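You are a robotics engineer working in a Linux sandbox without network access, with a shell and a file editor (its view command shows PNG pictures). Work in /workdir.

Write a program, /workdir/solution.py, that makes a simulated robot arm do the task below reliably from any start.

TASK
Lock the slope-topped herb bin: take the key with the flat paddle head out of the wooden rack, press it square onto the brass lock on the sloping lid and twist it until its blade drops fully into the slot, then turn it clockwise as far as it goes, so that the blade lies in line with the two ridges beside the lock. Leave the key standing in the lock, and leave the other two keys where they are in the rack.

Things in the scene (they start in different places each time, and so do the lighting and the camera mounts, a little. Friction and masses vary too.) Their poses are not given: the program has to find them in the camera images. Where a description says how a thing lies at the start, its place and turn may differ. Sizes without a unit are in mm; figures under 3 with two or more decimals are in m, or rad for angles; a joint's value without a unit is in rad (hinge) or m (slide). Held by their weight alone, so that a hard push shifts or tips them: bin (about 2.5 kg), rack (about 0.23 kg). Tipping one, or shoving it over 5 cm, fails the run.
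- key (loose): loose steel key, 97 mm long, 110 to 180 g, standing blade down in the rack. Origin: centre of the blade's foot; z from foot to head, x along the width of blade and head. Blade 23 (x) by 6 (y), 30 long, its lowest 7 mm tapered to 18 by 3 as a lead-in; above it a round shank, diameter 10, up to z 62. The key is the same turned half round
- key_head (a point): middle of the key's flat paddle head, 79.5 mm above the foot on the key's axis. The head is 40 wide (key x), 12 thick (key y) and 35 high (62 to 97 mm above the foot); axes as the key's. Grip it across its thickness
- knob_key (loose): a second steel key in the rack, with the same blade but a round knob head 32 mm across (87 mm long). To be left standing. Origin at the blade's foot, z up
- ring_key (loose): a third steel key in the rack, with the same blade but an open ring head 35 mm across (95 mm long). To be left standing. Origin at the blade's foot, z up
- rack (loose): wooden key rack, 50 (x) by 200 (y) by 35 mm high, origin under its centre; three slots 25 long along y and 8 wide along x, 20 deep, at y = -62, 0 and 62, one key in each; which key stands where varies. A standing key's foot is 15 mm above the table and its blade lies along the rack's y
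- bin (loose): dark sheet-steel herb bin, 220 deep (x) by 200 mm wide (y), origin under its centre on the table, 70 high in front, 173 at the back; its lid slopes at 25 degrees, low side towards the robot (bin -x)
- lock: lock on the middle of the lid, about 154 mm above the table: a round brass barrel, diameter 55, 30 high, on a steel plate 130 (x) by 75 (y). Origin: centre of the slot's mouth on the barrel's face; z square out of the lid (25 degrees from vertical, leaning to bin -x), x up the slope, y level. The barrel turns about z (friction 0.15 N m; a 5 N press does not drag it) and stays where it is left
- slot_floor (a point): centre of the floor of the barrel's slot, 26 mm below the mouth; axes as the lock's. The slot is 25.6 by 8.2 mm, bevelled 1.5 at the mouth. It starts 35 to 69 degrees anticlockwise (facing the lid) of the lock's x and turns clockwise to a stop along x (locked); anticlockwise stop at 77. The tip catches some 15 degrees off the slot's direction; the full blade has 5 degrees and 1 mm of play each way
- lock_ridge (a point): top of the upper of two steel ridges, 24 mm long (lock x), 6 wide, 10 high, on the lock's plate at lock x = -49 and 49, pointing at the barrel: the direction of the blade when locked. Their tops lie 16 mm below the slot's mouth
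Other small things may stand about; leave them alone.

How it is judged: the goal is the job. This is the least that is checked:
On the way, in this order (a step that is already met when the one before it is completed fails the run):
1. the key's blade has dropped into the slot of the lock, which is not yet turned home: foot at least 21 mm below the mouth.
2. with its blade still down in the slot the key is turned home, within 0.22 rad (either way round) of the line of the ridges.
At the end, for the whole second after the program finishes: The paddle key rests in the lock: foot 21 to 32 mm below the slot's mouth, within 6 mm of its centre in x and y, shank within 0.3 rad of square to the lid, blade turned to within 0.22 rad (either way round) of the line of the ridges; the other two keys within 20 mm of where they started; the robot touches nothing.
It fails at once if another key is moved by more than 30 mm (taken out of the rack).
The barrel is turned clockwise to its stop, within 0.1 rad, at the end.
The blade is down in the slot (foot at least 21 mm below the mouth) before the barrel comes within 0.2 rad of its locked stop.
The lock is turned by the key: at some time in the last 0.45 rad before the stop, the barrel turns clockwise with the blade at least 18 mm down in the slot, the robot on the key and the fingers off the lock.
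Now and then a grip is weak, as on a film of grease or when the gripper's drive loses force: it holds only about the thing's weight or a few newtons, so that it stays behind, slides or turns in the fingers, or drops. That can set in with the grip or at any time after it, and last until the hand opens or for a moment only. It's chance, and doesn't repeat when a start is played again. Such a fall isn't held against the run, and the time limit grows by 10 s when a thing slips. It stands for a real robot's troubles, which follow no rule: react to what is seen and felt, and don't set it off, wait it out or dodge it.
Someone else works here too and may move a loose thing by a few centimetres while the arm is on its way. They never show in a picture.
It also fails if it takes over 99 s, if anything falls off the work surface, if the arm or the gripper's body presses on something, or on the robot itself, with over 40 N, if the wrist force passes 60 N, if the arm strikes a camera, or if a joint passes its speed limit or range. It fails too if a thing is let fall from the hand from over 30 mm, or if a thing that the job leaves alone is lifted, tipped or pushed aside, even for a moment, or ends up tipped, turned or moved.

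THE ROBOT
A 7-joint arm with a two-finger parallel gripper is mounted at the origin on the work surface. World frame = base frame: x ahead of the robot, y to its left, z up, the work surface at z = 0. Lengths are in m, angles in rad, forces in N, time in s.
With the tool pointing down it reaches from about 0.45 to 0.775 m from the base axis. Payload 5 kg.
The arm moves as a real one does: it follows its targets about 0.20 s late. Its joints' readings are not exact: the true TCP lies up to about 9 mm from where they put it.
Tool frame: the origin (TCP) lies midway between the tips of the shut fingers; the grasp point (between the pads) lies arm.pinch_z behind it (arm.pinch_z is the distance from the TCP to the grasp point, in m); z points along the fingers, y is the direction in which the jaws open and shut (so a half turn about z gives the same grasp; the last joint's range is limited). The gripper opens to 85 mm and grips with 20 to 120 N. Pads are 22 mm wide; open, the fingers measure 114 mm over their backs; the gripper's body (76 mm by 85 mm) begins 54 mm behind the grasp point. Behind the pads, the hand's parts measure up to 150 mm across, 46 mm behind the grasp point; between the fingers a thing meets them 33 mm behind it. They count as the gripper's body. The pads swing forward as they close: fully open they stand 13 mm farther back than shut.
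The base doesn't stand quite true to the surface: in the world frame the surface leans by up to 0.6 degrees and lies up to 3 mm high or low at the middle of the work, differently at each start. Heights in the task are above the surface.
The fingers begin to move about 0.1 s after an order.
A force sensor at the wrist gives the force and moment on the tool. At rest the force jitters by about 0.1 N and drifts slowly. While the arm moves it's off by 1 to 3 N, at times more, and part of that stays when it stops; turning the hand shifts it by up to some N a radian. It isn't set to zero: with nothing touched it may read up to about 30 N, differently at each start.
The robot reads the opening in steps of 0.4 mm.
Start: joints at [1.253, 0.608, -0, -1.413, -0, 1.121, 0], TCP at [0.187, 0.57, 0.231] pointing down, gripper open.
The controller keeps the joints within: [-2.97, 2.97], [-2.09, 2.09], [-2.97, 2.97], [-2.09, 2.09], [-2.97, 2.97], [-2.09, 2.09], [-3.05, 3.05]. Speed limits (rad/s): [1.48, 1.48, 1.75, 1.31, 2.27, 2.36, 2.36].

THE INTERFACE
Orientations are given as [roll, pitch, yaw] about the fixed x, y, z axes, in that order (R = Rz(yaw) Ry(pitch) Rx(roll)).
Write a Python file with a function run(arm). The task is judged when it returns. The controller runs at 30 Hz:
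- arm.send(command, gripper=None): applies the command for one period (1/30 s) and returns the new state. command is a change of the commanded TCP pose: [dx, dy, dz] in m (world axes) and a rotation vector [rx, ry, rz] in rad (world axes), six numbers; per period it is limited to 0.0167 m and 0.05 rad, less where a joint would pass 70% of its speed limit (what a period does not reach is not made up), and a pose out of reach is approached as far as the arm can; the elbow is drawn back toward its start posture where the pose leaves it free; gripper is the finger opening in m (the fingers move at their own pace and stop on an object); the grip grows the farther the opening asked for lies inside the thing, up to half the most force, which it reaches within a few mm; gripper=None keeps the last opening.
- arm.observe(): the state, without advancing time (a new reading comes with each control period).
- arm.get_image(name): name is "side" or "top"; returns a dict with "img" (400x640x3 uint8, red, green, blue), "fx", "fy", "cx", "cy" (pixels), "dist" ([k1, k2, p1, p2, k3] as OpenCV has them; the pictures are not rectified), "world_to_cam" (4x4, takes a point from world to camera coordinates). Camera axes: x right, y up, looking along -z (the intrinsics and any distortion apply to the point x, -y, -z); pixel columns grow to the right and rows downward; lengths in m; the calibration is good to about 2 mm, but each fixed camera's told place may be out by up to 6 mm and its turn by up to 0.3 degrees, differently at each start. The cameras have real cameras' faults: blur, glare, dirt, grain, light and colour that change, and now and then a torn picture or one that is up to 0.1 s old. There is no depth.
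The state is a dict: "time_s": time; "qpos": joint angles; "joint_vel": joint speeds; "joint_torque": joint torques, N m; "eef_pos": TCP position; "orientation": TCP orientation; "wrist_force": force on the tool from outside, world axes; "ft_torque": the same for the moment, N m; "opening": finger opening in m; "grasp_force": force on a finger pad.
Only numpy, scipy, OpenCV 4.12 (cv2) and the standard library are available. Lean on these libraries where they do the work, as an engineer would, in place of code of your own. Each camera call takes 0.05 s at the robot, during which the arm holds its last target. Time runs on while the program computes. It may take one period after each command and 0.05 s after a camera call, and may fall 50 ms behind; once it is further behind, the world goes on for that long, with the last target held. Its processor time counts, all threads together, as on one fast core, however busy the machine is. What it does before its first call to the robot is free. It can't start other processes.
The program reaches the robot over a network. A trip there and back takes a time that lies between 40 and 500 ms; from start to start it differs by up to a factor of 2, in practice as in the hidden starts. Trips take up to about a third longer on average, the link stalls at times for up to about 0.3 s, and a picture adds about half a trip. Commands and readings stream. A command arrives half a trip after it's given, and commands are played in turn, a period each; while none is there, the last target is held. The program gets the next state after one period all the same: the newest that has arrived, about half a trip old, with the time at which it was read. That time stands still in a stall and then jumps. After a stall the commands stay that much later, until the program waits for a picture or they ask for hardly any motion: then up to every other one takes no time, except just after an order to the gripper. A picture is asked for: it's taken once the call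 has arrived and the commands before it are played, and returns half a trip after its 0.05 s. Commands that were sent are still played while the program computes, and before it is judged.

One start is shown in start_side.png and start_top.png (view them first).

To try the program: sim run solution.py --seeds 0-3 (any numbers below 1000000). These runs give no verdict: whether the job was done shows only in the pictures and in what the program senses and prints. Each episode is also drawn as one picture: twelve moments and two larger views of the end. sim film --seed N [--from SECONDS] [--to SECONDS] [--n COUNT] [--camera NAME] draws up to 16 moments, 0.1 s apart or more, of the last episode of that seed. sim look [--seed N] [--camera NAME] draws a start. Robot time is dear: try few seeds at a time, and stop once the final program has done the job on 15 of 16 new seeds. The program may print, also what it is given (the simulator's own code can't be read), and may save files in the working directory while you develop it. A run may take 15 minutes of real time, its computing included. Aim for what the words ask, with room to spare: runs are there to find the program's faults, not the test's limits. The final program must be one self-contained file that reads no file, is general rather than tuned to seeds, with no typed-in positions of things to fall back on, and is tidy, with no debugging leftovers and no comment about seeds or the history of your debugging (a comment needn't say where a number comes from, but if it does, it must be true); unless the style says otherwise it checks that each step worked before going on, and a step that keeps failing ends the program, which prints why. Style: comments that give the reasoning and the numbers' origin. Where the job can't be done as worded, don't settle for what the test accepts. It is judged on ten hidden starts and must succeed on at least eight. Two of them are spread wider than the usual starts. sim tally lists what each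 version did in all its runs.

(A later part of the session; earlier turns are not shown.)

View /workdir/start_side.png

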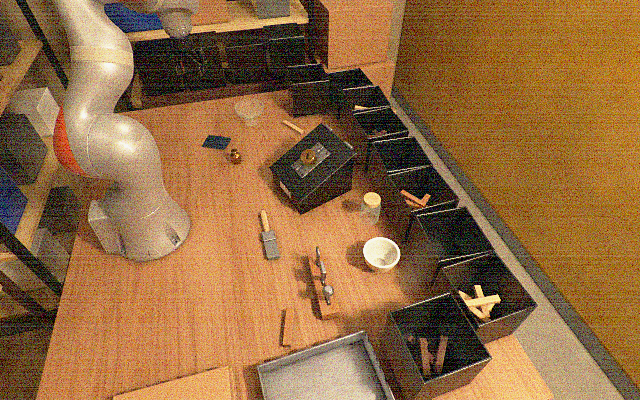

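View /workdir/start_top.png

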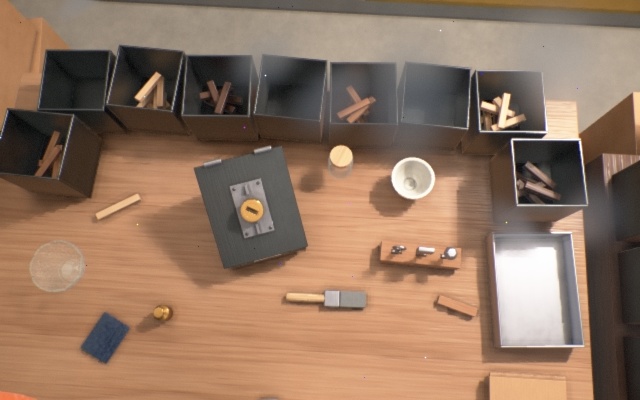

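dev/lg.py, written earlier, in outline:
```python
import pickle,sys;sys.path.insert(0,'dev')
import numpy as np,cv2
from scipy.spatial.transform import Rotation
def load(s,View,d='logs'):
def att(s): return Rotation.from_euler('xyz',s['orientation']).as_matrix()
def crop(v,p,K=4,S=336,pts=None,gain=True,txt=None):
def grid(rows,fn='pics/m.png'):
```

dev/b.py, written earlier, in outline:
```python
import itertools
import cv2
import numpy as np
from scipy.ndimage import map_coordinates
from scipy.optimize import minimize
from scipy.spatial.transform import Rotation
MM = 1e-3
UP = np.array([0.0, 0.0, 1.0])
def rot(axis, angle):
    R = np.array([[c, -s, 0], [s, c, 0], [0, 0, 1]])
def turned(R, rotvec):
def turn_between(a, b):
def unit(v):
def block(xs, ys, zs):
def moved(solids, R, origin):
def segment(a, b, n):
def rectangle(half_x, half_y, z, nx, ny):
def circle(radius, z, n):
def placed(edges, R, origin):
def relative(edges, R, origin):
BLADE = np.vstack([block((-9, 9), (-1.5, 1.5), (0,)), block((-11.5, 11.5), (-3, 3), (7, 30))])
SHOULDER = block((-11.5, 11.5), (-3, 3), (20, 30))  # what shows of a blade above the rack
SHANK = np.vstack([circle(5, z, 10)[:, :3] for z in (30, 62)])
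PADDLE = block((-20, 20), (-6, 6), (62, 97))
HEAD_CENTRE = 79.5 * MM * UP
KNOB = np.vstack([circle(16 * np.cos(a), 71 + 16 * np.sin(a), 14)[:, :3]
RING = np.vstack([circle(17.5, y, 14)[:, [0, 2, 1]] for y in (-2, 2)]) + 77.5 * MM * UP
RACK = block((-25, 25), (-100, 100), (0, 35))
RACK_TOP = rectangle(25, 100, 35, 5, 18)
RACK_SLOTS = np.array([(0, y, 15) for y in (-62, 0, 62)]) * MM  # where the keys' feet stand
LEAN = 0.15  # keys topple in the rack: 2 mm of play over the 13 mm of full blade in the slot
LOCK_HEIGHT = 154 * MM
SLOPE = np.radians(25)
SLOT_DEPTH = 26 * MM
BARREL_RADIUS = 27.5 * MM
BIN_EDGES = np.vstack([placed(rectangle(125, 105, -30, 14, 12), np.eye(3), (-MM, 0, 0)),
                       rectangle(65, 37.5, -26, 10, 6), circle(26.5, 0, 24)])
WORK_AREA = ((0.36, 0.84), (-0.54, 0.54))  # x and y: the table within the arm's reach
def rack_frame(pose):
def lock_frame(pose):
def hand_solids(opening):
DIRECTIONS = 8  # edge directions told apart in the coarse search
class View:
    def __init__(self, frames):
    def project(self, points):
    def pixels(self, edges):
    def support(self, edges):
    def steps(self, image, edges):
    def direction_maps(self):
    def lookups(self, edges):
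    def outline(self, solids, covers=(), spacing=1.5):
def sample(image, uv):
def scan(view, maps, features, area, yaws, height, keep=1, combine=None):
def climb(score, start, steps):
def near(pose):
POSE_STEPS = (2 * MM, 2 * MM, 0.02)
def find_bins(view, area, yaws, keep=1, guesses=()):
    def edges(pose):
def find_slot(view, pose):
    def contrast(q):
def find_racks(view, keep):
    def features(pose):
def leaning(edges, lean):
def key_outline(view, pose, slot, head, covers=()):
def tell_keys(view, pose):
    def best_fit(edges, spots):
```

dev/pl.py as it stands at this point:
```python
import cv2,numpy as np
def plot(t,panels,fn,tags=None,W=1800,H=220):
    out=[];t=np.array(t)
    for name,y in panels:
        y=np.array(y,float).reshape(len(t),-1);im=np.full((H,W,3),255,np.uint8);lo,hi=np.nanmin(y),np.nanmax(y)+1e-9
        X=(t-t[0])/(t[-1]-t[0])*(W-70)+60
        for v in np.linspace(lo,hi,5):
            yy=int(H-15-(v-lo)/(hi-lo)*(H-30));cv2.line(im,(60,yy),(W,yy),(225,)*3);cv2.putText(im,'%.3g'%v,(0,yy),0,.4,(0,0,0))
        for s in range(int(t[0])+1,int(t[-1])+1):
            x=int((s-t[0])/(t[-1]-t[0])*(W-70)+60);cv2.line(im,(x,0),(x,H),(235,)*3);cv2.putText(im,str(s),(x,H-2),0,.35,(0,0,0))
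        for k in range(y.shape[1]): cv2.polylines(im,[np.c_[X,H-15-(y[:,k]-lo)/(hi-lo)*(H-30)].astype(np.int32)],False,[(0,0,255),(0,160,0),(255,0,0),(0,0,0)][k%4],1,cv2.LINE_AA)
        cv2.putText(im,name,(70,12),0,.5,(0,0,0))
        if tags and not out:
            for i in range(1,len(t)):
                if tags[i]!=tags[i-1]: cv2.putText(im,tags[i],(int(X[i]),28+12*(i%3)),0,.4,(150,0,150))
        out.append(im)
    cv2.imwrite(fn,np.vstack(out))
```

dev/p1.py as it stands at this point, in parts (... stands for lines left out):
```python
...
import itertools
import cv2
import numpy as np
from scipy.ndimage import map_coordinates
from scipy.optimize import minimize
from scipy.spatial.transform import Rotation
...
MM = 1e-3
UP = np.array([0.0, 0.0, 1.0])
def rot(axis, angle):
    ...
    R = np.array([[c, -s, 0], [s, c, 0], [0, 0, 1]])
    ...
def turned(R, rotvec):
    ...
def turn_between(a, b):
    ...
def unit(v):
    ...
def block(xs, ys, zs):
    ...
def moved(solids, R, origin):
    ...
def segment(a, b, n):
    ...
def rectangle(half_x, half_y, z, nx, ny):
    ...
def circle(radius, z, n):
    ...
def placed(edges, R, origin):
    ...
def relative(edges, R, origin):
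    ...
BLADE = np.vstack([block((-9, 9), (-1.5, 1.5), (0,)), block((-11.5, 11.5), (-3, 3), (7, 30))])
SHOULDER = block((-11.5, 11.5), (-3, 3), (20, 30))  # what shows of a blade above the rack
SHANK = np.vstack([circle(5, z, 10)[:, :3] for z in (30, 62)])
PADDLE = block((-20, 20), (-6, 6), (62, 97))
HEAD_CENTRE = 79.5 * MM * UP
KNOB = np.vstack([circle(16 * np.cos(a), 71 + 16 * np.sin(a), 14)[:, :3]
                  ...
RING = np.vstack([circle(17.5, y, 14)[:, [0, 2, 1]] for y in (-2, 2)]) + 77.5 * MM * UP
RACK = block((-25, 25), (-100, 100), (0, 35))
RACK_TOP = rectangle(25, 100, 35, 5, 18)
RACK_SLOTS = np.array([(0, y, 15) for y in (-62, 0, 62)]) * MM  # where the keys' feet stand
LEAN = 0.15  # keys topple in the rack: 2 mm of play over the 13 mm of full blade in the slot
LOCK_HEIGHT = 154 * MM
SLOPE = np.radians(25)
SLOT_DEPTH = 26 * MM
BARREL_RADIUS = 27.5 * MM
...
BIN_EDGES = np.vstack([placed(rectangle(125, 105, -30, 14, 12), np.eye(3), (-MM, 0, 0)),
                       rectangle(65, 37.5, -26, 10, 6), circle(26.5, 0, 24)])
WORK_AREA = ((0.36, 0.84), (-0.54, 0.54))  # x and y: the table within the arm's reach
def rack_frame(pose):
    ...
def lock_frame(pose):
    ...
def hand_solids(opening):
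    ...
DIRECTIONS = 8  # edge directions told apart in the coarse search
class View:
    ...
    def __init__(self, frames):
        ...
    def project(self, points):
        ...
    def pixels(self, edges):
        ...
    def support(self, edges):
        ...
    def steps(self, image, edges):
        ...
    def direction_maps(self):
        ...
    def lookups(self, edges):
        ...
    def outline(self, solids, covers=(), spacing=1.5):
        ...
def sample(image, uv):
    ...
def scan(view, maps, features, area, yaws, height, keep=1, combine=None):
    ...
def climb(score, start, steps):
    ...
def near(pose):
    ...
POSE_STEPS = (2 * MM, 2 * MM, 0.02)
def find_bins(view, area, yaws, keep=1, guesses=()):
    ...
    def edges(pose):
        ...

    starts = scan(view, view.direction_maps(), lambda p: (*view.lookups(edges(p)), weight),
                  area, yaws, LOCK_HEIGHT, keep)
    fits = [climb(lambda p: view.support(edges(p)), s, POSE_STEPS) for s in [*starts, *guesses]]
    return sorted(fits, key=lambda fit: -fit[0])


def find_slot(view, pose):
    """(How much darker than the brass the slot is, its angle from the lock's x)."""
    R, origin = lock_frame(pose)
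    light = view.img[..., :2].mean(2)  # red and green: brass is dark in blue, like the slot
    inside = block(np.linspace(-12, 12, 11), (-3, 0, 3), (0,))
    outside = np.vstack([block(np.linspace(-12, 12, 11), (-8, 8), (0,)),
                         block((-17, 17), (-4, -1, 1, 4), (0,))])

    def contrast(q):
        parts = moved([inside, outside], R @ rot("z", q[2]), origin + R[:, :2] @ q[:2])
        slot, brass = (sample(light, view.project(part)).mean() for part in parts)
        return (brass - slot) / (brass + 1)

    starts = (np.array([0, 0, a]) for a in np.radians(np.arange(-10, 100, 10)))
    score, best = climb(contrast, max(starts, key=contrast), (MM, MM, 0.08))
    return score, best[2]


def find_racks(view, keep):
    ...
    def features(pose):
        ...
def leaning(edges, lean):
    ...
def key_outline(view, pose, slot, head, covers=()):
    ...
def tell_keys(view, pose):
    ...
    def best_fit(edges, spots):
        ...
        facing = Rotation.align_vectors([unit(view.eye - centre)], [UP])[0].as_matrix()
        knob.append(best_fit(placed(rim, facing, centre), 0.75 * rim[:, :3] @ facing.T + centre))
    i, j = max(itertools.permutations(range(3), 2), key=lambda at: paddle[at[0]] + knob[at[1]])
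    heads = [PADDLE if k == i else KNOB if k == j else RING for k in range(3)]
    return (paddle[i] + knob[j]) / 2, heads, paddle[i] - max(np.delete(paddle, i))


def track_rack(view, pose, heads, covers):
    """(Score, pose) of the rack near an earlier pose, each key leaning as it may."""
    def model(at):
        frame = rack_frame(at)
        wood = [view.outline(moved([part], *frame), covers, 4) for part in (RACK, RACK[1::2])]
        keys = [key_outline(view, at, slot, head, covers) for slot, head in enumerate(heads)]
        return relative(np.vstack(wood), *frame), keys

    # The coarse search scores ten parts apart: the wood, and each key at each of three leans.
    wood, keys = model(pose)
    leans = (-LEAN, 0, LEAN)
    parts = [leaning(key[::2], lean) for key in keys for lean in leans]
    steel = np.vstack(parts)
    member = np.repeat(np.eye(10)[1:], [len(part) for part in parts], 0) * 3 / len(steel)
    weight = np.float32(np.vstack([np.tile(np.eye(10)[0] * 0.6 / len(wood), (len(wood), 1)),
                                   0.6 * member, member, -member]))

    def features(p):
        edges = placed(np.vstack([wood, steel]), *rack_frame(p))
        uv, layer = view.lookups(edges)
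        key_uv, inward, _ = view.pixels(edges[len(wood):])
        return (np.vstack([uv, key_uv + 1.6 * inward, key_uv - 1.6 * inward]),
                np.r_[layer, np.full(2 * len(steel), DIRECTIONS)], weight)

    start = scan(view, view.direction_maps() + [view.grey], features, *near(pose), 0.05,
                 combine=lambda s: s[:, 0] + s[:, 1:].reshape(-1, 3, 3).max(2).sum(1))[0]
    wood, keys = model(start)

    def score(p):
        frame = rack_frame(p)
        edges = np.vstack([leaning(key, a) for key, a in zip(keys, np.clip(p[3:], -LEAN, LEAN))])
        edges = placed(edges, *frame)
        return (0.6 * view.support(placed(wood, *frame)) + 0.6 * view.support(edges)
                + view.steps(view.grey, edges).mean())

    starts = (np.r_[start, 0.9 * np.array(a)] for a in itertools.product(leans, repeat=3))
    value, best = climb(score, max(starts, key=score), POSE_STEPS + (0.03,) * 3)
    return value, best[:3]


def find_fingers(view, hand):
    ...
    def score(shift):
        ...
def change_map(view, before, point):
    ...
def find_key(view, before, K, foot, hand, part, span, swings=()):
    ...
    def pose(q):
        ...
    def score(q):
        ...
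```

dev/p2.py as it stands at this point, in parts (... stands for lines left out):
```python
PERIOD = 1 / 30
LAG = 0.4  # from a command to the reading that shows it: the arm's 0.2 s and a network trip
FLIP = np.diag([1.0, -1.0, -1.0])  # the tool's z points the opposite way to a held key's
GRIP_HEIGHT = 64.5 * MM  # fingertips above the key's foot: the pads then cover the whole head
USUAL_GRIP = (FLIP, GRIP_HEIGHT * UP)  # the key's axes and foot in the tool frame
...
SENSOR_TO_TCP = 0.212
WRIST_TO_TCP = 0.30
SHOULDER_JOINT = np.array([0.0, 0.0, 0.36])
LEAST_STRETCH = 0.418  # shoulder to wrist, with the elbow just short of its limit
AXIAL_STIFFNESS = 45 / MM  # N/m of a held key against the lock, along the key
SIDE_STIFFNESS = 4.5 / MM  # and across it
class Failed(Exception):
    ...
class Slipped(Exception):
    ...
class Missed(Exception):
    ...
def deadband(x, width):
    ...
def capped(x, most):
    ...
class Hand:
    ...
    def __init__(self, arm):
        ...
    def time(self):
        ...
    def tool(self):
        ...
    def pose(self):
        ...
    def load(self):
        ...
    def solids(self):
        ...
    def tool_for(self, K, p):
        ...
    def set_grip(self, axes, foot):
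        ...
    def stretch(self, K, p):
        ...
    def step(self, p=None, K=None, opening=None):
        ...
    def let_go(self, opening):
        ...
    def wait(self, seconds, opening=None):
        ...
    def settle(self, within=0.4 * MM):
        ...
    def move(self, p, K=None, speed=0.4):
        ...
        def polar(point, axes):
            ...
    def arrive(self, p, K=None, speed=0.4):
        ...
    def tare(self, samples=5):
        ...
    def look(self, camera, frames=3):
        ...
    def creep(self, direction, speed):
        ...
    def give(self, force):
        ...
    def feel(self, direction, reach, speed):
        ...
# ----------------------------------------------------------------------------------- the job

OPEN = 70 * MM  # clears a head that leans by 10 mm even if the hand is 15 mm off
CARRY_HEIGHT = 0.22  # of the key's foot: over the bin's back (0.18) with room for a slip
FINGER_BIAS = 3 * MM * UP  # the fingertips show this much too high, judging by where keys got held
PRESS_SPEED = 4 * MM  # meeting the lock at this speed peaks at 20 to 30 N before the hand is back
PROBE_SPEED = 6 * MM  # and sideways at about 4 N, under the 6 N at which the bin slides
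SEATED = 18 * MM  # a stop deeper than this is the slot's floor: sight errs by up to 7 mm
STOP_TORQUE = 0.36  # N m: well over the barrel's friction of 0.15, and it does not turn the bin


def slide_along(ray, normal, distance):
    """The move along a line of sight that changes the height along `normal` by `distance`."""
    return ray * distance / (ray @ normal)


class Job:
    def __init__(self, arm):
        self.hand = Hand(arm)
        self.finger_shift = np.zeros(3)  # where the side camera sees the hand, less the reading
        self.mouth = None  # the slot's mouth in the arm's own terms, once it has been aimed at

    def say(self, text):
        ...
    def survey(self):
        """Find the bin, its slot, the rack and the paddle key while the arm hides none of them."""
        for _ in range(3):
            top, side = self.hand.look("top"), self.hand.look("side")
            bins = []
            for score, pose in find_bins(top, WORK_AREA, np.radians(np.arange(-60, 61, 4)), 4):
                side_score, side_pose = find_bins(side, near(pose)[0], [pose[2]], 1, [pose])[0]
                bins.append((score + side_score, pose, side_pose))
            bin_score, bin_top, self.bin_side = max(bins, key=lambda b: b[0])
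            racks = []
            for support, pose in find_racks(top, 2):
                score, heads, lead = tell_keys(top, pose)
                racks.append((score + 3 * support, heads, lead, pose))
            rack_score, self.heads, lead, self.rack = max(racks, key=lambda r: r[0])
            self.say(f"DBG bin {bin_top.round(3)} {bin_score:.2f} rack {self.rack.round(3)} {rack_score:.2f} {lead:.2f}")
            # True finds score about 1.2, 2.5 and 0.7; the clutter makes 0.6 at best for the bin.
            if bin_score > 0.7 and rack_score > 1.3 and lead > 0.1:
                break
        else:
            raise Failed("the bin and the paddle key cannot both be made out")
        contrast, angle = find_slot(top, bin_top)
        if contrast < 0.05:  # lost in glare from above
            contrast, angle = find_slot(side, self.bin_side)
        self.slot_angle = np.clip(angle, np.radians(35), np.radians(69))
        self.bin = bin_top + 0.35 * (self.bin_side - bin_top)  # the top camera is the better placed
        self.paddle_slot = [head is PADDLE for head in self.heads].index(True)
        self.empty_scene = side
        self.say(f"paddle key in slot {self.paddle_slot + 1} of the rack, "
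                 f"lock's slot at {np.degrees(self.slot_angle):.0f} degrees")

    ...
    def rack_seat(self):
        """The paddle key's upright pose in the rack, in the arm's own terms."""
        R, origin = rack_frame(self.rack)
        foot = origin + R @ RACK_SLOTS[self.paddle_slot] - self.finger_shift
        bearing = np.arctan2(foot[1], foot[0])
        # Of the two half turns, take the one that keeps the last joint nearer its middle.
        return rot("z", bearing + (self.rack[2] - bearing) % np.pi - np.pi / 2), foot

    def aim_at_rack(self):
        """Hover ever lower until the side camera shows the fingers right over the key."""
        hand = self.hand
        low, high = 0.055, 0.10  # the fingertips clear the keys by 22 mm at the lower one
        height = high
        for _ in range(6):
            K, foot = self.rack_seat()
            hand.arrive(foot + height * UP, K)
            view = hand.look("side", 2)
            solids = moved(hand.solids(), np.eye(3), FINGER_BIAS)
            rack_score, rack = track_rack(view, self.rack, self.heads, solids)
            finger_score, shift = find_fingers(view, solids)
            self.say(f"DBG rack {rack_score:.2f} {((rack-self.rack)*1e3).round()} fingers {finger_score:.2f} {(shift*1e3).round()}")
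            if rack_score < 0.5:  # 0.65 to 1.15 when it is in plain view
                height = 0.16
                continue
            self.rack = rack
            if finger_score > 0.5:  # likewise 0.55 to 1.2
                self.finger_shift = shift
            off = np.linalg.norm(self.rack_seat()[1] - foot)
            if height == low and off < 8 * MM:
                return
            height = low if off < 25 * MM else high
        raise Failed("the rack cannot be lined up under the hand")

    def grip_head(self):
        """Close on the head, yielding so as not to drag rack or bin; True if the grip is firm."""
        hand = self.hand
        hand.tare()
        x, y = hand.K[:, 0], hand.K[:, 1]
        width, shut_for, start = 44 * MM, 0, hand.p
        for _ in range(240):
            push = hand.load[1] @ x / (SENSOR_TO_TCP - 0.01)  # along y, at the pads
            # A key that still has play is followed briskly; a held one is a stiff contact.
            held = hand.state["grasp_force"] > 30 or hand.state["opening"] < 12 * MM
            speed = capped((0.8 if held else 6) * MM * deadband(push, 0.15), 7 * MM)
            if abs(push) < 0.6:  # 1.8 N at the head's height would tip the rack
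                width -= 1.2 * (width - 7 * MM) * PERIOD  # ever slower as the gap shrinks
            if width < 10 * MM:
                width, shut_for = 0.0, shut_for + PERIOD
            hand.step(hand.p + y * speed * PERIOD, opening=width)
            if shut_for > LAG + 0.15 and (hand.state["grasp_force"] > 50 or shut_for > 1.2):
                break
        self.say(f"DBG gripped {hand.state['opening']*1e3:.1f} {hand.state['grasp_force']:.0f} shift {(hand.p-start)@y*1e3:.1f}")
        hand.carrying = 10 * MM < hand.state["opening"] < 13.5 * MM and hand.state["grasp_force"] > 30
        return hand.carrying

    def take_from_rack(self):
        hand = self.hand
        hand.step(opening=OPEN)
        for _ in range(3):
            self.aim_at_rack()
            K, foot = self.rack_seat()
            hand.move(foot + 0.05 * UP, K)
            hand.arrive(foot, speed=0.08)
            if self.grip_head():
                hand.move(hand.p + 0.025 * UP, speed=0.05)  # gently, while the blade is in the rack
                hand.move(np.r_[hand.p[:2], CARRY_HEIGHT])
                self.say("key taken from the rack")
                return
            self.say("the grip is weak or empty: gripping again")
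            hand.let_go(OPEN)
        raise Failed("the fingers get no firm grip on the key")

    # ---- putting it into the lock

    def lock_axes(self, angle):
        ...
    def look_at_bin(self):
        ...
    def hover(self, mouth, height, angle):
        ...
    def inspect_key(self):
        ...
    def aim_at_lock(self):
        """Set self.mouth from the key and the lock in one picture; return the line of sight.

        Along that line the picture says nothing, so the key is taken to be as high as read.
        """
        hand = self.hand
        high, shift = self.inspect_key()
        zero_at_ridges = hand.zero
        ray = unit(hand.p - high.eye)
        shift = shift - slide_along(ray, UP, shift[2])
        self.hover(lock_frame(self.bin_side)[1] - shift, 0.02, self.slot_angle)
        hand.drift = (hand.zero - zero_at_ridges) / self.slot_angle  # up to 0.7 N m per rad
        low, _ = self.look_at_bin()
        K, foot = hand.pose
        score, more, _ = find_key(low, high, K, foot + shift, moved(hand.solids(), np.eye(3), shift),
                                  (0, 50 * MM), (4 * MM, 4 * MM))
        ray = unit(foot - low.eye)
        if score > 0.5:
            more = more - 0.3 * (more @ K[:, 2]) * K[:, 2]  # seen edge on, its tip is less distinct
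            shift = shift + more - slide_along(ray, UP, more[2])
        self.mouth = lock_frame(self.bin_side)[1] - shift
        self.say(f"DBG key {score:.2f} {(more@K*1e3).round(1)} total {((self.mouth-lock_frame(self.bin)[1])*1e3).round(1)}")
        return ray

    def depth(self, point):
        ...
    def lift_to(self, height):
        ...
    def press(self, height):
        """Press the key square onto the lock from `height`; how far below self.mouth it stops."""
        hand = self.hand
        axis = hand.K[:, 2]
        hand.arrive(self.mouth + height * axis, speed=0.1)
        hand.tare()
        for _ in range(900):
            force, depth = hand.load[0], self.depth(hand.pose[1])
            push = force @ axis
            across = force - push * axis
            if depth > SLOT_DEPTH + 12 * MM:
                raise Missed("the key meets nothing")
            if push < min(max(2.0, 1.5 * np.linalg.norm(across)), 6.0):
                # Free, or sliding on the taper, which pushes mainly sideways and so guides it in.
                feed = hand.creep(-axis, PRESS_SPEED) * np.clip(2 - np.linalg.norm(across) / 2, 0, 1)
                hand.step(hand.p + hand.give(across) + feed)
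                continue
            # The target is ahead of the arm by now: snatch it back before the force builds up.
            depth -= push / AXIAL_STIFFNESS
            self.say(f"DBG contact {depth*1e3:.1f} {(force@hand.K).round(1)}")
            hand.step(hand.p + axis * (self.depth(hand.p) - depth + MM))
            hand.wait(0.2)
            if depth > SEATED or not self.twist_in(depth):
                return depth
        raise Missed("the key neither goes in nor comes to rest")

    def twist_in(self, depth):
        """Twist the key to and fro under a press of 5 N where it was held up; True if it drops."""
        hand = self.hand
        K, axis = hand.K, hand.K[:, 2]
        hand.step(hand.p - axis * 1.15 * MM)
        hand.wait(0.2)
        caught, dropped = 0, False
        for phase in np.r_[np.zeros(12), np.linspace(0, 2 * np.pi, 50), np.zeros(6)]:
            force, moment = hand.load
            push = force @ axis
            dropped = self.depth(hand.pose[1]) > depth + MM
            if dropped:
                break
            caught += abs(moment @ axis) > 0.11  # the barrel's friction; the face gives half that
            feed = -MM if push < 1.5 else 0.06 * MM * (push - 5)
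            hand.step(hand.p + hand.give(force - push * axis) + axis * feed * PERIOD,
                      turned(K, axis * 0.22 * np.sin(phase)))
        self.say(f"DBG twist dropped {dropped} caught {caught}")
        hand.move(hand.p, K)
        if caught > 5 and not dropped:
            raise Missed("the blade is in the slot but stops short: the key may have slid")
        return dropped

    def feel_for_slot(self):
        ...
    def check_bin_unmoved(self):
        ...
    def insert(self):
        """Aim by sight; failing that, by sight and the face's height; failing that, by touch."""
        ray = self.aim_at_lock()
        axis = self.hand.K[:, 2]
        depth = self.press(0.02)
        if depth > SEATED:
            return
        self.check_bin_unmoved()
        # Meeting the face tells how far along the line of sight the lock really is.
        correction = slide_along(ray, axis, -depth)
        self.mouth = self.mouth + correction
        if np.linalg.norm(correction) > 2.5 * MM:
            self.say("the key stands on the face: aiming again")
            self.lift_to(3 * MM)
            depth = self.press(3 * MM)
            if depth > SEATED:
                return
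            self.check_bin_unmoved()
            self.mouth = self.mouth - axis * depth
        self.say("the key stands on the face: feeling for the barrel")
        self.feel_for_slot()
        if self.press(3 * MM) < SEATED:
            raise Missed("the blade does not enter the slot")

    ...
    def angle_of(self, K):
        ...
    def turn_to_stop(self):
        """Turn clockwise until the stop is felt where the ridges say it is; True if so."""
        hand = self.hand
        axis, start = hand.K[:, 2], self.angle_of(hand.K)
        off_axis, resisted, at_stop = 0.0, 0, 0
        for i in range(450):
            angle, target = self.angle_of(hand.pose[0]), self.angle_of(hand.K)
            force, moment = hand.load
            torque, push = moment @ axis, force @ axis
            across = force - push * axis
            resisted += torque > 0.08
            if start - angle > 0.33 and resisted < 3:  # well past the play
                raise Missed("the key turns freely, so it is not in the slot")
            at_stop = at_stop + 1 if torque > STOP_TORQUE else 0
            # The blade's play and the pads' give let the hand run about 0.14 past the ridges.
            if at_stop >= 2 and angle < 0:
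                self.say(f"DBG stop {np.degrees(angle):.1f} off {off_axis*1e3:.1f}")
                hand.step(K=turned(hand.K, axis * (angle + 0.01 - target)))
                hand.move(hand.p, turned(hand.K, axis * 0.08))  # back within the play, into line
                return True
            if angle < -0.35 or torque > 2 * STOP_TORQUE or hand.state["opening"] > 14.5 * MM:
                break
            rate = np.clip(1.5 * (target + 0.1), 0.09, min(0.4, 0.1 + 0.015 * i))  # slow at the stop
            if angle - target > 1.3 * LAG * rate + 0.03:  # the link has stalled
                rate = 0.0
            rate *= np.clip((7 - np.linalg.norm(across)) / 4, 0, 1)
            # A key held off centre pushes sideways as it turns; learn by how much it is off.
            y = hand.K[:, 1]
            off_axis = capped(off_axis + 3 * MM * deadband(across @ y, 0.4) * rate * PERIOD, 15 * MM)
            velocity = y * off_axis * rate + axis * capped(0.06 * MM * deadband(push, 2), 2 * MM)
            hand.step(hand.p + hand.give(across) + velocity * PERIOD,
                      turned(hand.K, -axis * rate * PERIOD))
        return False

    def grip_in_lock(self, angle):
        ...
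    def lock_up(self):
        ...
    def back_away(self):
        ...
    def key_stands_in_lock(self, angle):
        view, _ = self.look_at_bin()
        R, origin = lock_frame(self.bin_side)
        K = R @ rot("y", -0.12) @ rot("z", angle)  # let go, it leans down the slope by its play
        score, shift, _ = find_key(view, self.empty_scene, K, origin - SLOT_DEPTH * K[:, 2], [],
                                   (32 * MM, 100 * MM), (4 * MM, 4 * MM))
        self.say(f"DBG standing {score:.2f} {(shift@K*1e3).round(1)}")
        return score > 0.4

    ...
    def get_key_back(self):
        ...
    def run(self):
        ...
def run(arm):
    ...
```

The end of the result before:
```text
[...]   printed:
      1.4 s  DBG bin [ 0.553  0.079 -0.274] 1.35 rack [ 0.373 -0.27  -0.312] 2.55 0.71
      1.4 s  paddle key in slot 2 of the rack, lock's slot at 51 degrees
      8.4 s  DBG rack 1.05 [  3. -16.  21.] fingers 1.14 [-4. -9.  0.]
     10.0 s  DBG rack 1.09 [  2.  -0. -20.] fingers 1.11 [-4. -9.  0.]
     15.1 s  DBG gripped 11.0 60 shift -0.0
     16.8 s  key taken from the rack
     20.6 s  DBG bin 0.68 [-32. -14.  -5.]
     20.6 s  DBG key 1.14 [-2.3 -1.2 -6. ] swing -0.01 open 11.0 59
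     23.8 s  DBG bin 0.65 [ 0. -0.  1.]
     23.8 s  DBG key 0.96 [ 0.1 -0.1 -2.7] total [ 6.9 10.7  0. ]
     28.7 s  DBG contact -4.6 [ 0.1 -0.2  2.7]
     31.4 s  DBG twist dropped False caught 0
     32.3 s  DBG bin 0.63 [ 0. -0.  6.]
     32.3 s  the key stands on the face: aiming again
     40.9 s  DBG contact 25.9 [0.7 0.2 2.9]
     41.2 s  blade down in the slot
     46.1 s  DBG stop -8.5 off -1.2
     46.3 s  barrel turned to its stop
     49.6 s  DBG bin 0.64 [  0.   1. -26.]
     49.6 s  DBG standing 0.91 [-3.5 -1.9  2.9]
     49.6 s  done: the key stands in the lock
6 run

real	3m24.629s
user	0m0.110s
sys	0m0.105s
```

```bash
cd /workdir; cat > dev/t16.py <<'E'
from lg import *;from b import *;from pl import plot
row=[];pan=[]
for s in (12,13,19,20,21,22,23,24):
    log,P=load(s,View);T=[x for x in log if x['tag']=='turn_to_stop'];n=-att(T[0])[:,2]
    Hh=[];i0=[i for i,x in enumerate(log) if x['tag']=='hover'];g=np.split(i0,np.where(np.diff([log[i]['time_s'] for i in i0])>.6)[0]+1)
    ang=np.array([turn_between(att(T[0]),att(x))@n for x in T]);M=np.array([x['ft_torque']@n for x in T])
    hv=[p[1] for p in P if p[1]['tag'] in('hover','look_at_bin')][:2];sl=(hv[1]['ft_torque']-hv[0]['ft_torque'])@n/(turn_between(att(hv[0]),att(hv[1]))@n)
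    M=M-M[:5].mean()-sl*ang;y=np.full(170,M[0]);y[-min(170,len(M)):]=M[-170:];pan.append((str(s),y))
    v=P[-1][2];b=find_bins(P[0][2],WORK_AREA,np.radians(np.arange(-60,61,4)),4)[0][1];b=find_bins(v,*near(b))[0][1];R,o=lock_frame(b);K=R@rot('y',-.12)
    row.append(crop(v,o+.03*K[:,2],7,378,v.outline(moved([SHANK,PADDLE],K,o-.026*K[:,2]),[],1)))
grid([row[:4],row[4:]]);plot(np.arange(170)/30,pan,'pics/m2.png',W=1000,H=150)
E
python3 dev/t16.py
```

View /workdir/pics/m.png

View /workdir/pics/m2.png

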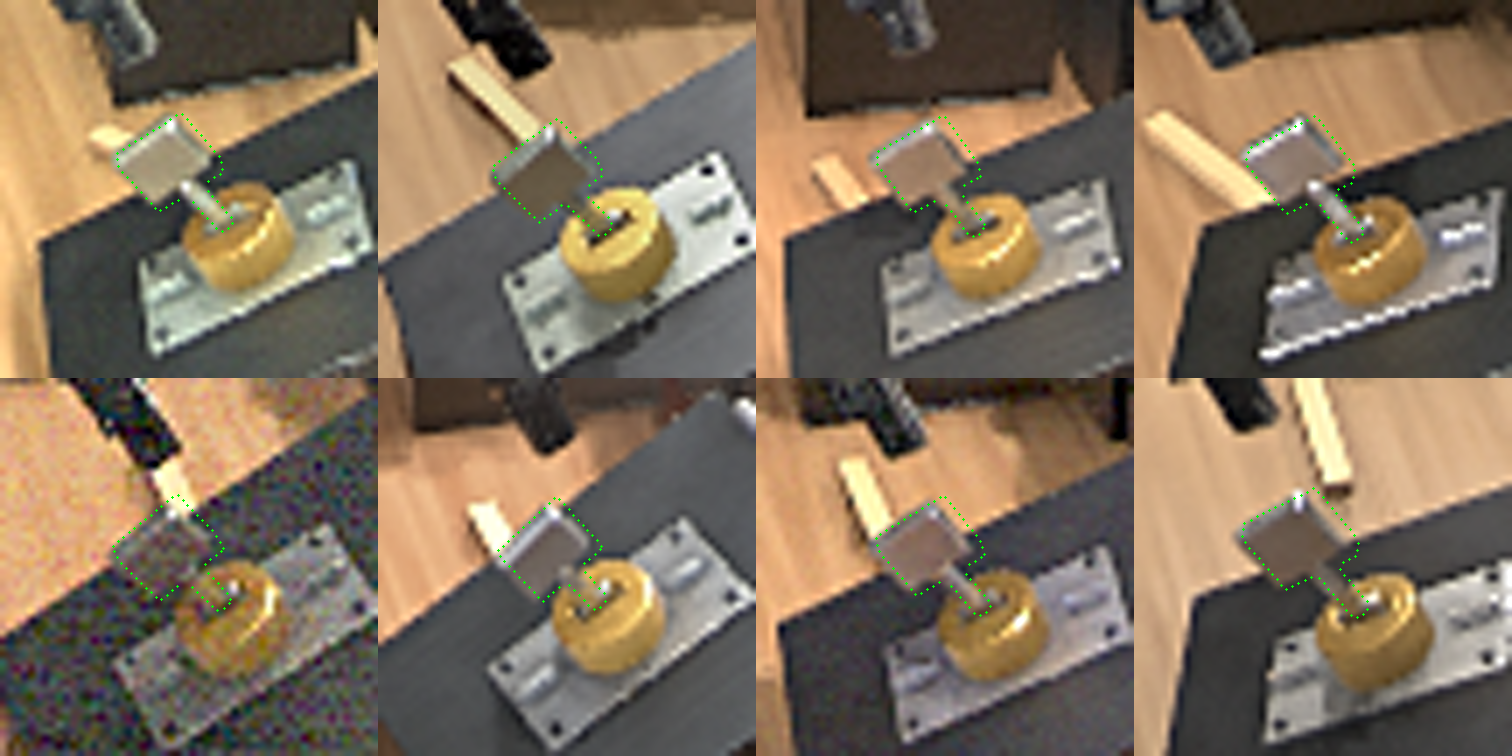

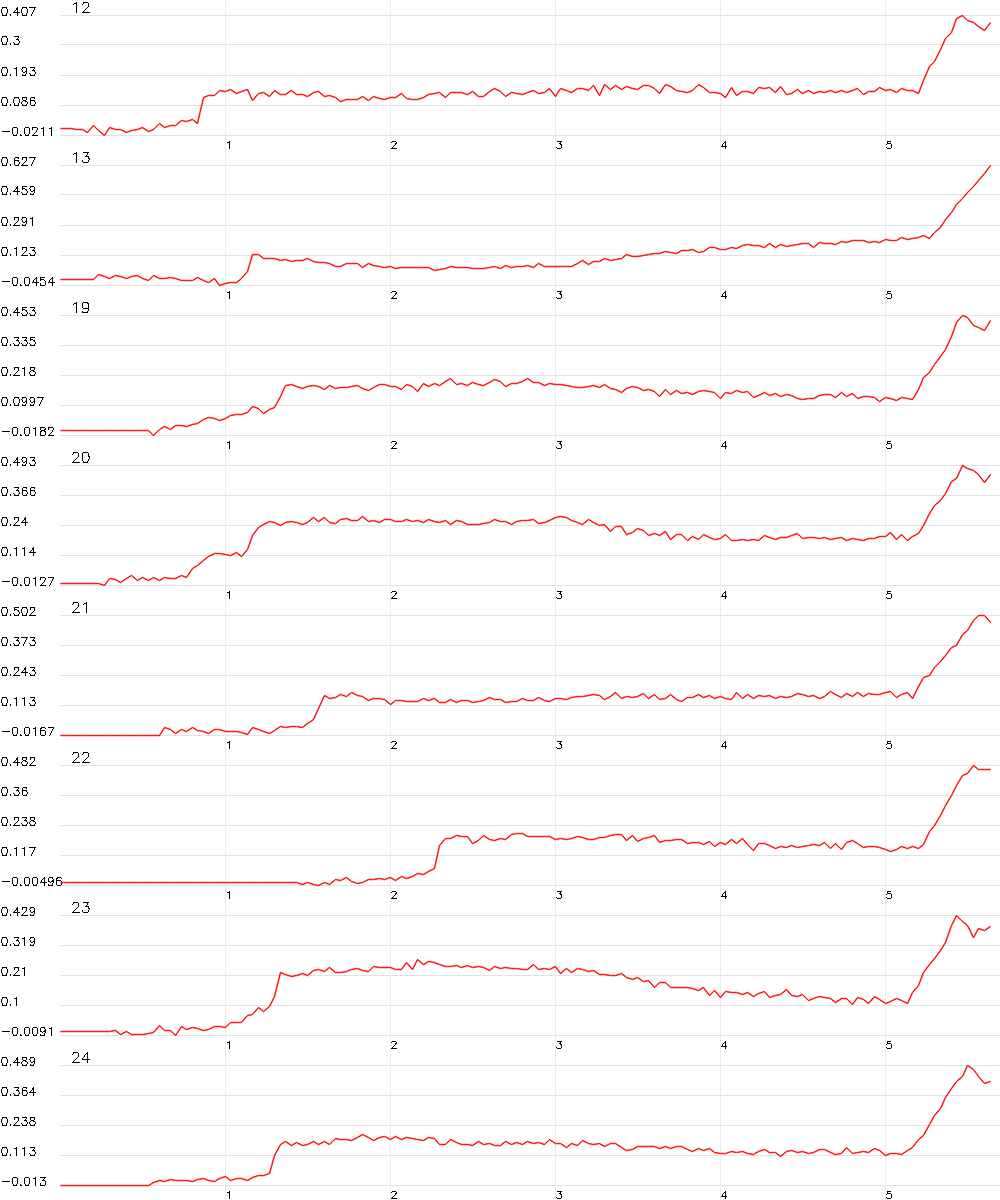

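```bash
cd /workdir; python3 - <<'E'
def rep(s,a,b):
    assert s.count(a)==1,a
    return s.replace(a,b)
def between(s,a,b,new):
    i=s.index(a);j=s.index(b,i);return s[:i]+new+s[j:]
s=open('dev/p1.py').read()
s=rep(s,"def find_slot(view, pose):",'''def locate_bin(view, other):
    """(Score, pose in view, pose in other) of the bin that both pictures bear out best."""
    results = []
    for score, pose in find_bins(view, WORK_AREA, np.radians(np.arange(-60, 61, 4)), 4):
        other_score, other_pose = find_bins(other, near(pose)[0], [pose[2]], 1, [pose])[0]
        agree = np.hypot(*(pose - other_pose)[:2]) < 30 * MM  # the cameras differ by up to 20 mm
        results.append((score + other_score, pose, other_pose) if agree else (score, pose, pose))
    return max(results, key=lambda result: result[0])


def find_slot(view, pose):''')
s=rep(s,"def track_rack(",'''def locate_rack(view):
    """(Score, pose, heads) of the best rack in which the paddle key stands out clearly."""
    results = [(0.0, None, None)]
    for support, pose in find_racks(view, 3):
        score, heads, lead = tell_keys(view, pose)
        if lead > 0.15:
            results.append((score + 3 * support, pose, heads))
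    return max(results, key=lambda result: result[0])


def track_rack(''')
open('dev/p1.py','w').write(s)

s=open('dev/p2.py').read()
s=between(s,"        for _ in range(3):\n            top, side","        contrast, angle",'''        for _ in range(3):
            top, side = self.hand.look("top"), self.hand.look("side")
            # The top camera is the better placed; the side one steps in if glare blinds it.
            bin_score, bin_top, self.bin_side = locate_bin(top, side)
            if bin_score < 0.85:  # about 1.2 when both see it; the other bins score under 0.65
                by_side = locate_bin(side, top)
                if by_side[0] > bin_score:
                    bin_score, self.bin_side, bin_top = by_side
            rack = locate_rack(top)
            if rack[0] < 1.9:  # about 2.4 in plain view
                rack = max(rack, locate_rack(side), key=lambda result: result[0])
            rack_score, self.rack, self.heads = rack
            self.say(f"DBG bin {bin_top.round(3)} {bin_score:.2f} rack {self.rack} {rack_score:.2f}")
            if bin_score > 0.7 and rack_score > 1.5:
                break
        else:
            raise Failed("the bin and the paddle key cannot both be made out")
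''')
s=between(s,"    def aim_at_rack","    def grip_head",'''    def sight_fingers(self, view):
        """Note where a picture shows the fingers, unless an earlier one did so much better."""
        solids = moved(self.hand.solids(), np.eye(3), FINGER_BIAS)
        score, shift = find_fingers(view, solids)
        self.say(f"DBG fingers {score:.2f} {(shift*1e3).round()}")
        if score > max(0.55, self.finger_score - 0.2):  # about 1 against the table
            self.finger_score, self.finger_shift = score, shift

    def aim_at_rack(self):
        """Hover ever lower until the side camera shows the fingers right over the key."""
        hand = self.hand
        low, high = 0.055, 0.10  # the fingertips clear the keys by 22 mm at the lower one
        height = high
        for attempt in range(6):
            K, foot = self.rack_seat()
            hand.arrive(foot + height * UP, K)
            view = hand.look("side", 2)
            score, rack = track_rack(view, self.rack, self.heads, hand.solids())
            self.say(f"DBG rack {score:.2f} {((rack-self.rack)*1e3).round()}")
            self.sight_fingers(view)
            if attempt == 0 and not self.finger_score:
                # Black fingers are lost against the dark bin: nearer the camera, wood is behind.
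                hand.arrive(hand.p + 0.1 * unit((view.eye - hand.p) * (1, 1, 0)))
                self.sight_fingers(hand.look("side", 2))
                hand.move(foot + height * UP)
            if score < 0.5:  # 0.65 to 1.15 in plain view: get the hand out of the way
                height = 0.16
                continue
            self.rack = rack
            off = np.linalg.norm(self.rack_seat()[1] - foot)
            if height == low and off < 8 * MM:
                return
            height = low if off < 25 * MM else high
        raise Failed("the rack cannot be lined up under the hand")

''')
s=rep(s,"        self.mouth = None  #","        self.finger_score = 0.0\n        self.mouth = None  #")
s=rep(s,"        high, shift = self.inspect_key()\n","        high, shift = self.inspect_key()\n        self.empty_lock = high\n")
s=rep(s,"find_key(view, self.empty_scene, K, origin - SLOT_DEPTH","find_key(view, self.empty_lock, K, origin - SLOT_DEPTH")
s=rep(s,'''            hand.wait(0.2)
            if depth > SEATED or not self.twist_in(depth):
                return depth
''','''            if depth > SEATED:
                hand.wait(LAG)
                return depth
            if not self.twist_in():
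                if abs(depth) > 10 * MM:
                    raise Missed("the key has met something that is not at the face's height")
                return depth
''')
s=between(s,"    def twist_in","        caught, dropped",'''    def twist_in(self):
        """Twist a held-up key to and fro under a press of 5 N; True if it drops."""
        hand = self.hand
        K, axis = hand.K, hand.K[:, 2]
        # In a weak grip the key gives way as the arm runs on, which must not pass for a drop.
        deepest = -np.inf
        for i in range(round(LAG / PERIOD)):
            deepest = max(deepest, self.depth(hand.pose[1]))
            hand.step(hand.p - axis * 1.15 * MM * (i == 6))  # down again, to a light press
''')
s=rep(s,"> depth + MM\n","> deepest + MM\n")
s=between(s,"STOP_TORQUE = 0.36","\n\n\ndef slide_along","")
s=s.replace("sight errs by up to 7 mm\n\n","sight errs by up to 7 mm\n")
s=rep(s,'''        axis, start = hand.K[:, 2], self.angle_of(hand.K)
        off_axis, resisted, at_stop = 0.0, 0, 0
''','''        axis = hand.K[:, 2]
        off_axis, torques = 0.0, [0.0] * 30
''')
s=between(s,"            resisted += torque","                self.say(f\"DBG stop",'''            # The barrel's friction is 0.15 N m, and from 0.4 the whole bin turns, so the stop is
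            # told by the rise between them.  Play lets the hand run about 0.13 past the ridges.
            torques.append(torque)
            running = np.median(torques[-30:-10])
            if angle < -0.03 and min(torques[-2:]) > max(running + 0.1, 0.24):
''')
s=rep(s,'''            if angle < -0.35 or torque > 2 * STOP_TORQUE or hand.state["opening"] > 14.5 * MM:
                break
''','''            if angle < -0.3 and running < 0.07:
                raise Missed("the key turns freely, so it is not in the slot")
            if angle < -0.3 or torque > 0.7 or hand.state["opening"] > 14.5 * MM:
                break
''')
s=rep(s,"{off_axis*1e3:.1f}\")","{off_axis*1e3:.1f} run {running:.2f}\")")
open('dev/p2.py','w').write(s)
E
cat dev/p1.py dev/p2.py > dev/b.py
cat > dev/t17.py <<'E'
from lg import *;from b import *
from multiprocessing import Pool
nm=lambda H:''.join('P' if h is PADDLE else 'K' if h is KNOB else 'R' for h in H) if H else '---'
def f(s):
    log,P=load(s,View);t,sd=P[0][2],P[1][2]
    a=locate_bin(t,sd);b=locate_bin(sd,t);r=locate_rack(t);q=locate_rack(sd)
    return '%d bin %.2f %.2f %s slot %.0f %.0f | rack %.2f %s %.2f %s %s'%(s,a[0],b[0],((a[2]-b[1])*1e3).round(),np.degrees(find_slot(t,a[1])[1]),np.degrees(find_slot(sd,a[2])[1]),r[0],nm(r[2]),q[0],nm(q[2]),q[2] and ((q[1]-r[1])*1e3).round())
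print('\n'.join(Pool(4).map(f,range(25))))
E
OMP_NUM_THREADS=1 python3 dev/t17.py
```

```text
0 bin 1.08 1.08 [-0.  0. -3.] slot 52 49 | rack 2.74 RKP 2.48 RKP [-7. -2. -8.]
1 bin 1.33 1.33 [ 0. -0.  2.] slot 47 46 | rack 2.74 RPK 2.15 RPK [ 5. -6. -2.]
2 bin 1.31 1.31 [-0. -0. -1.] slot 68 67 | rack 2.34 KRP 2.10 KRP [ 6. 12. -5.]
3 bin 1.26 1.26 [ 0.  0. -1.] slot 60 64 | rack 2.07 RPK 1.91 RPK [  4.  -4. -68.]
4 bin 1.25 1.25 [-0. -0. -7.] slot 38 42 | rack 2.59 RPK 1.87 RPK [-1. -4.  2.]
5 bin 1.13 1.13 [-0. -0.  0.] slot 45 43 | rack 2.52 KPR 2.25 KPR [-2. -2. 11.]
6 bin 1.22 1.22 [ 0. -0.  0.] slot 69 62 | rack 2.46 KPR 2.22 KPR [ 6.  7. -4.]
7 bin 1.36 1.36 [ 0. -0. -1.] slot 36 41 | rack 2.37 KPR 2.36 KPR [-1.  4. 16.]
8 bin 1.32 1.32 [-0.  0. -0.] slot 52 54 | rack 2.76 PRK 2.06 PKR [ 2. 21. -6.]
9 bin 1.02 1.02 [0. 0. 0.] slot 49 51 | rack 2.06 RKP 2.08 RKP [-10.   2. -10.]
10 bin 1.15 1.15 [-0. -0.  1.] slot 58 55 | rack 2.54 RKP 2.28 RKP [-5.  7. -5.]
11 bin 1.28 1.28 [-0. -0. -1.] slot 67 63 | rack 2.42 RPK 2.00 RPK [ 15.   4. -69.]
12 bin 1.25 1.25 [1. 0. 5.] slot 66 66 | rack 2.48 KRP 0.00 --- None
13 bin 1.21 1.21 [0. 0. 1.] slot 67 67 | rack 2.30 RPK 2.76 RPK [-12.  -5.   2.]
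14 bin 1.18 1.18 [-0. -0.  2.] slot 61 58 | rack 2.45 RPK 0.00 --- None
15 bin 1.13 1.13 [ 0.  0. -1.] slot 55 101 | rack 2.36 KPR 2.39 KPR [ -0.  -3. -14.]
16 bin 1.30 1.30 [0. 0. 0.] slot 65 60 | rack 2.51 PKR 2.59 PKR [8. 3. 0.]
17 bin 1.21 1.21 [ 0. -0. -0.] slot 65 66 | rack 2.43 RKP 2.03 RKP [ 5. -8. 10.]
18 bin 1.23 1.23 [ 0.  0. -0.] slot 46 49 | rack 2.05 RKP 1.81 PRK [ 2. 15. 14.]
19 bin 1.28 1.28 [ 0.  0. -0.] slot 53 55 | rack 2.63 KPR 1.58 KPR [ -6.  18. -15.]
20 bin 1.26 1.26 [-0. -0.  1.] slot 45 47 | rack 2.63 KRP 2.56 KRP [ 1.  1. -4.]
21 bin 1.21 1.21 [-0. -0.  1.] slot 55 62 | rack 2.73 KPR 0.00 --- None
22 bin 1.36 1.36 [-0. -0. -0.] slot 38 42 | rack 2.39 RKP 2.42 RKP [-0.  3.  9.]
23 bin 1.22 1.22 [ 0. -0.  0.] slot 62 61 | rack 2.45 KPR 2.47 KPR [-8.  2. 15.]
24 bin 1.35 1.35 [-0.  0.  1.] slot 51 48 | rack 2.55 KPR 1.82 RPK [340. 435. -33.]
```

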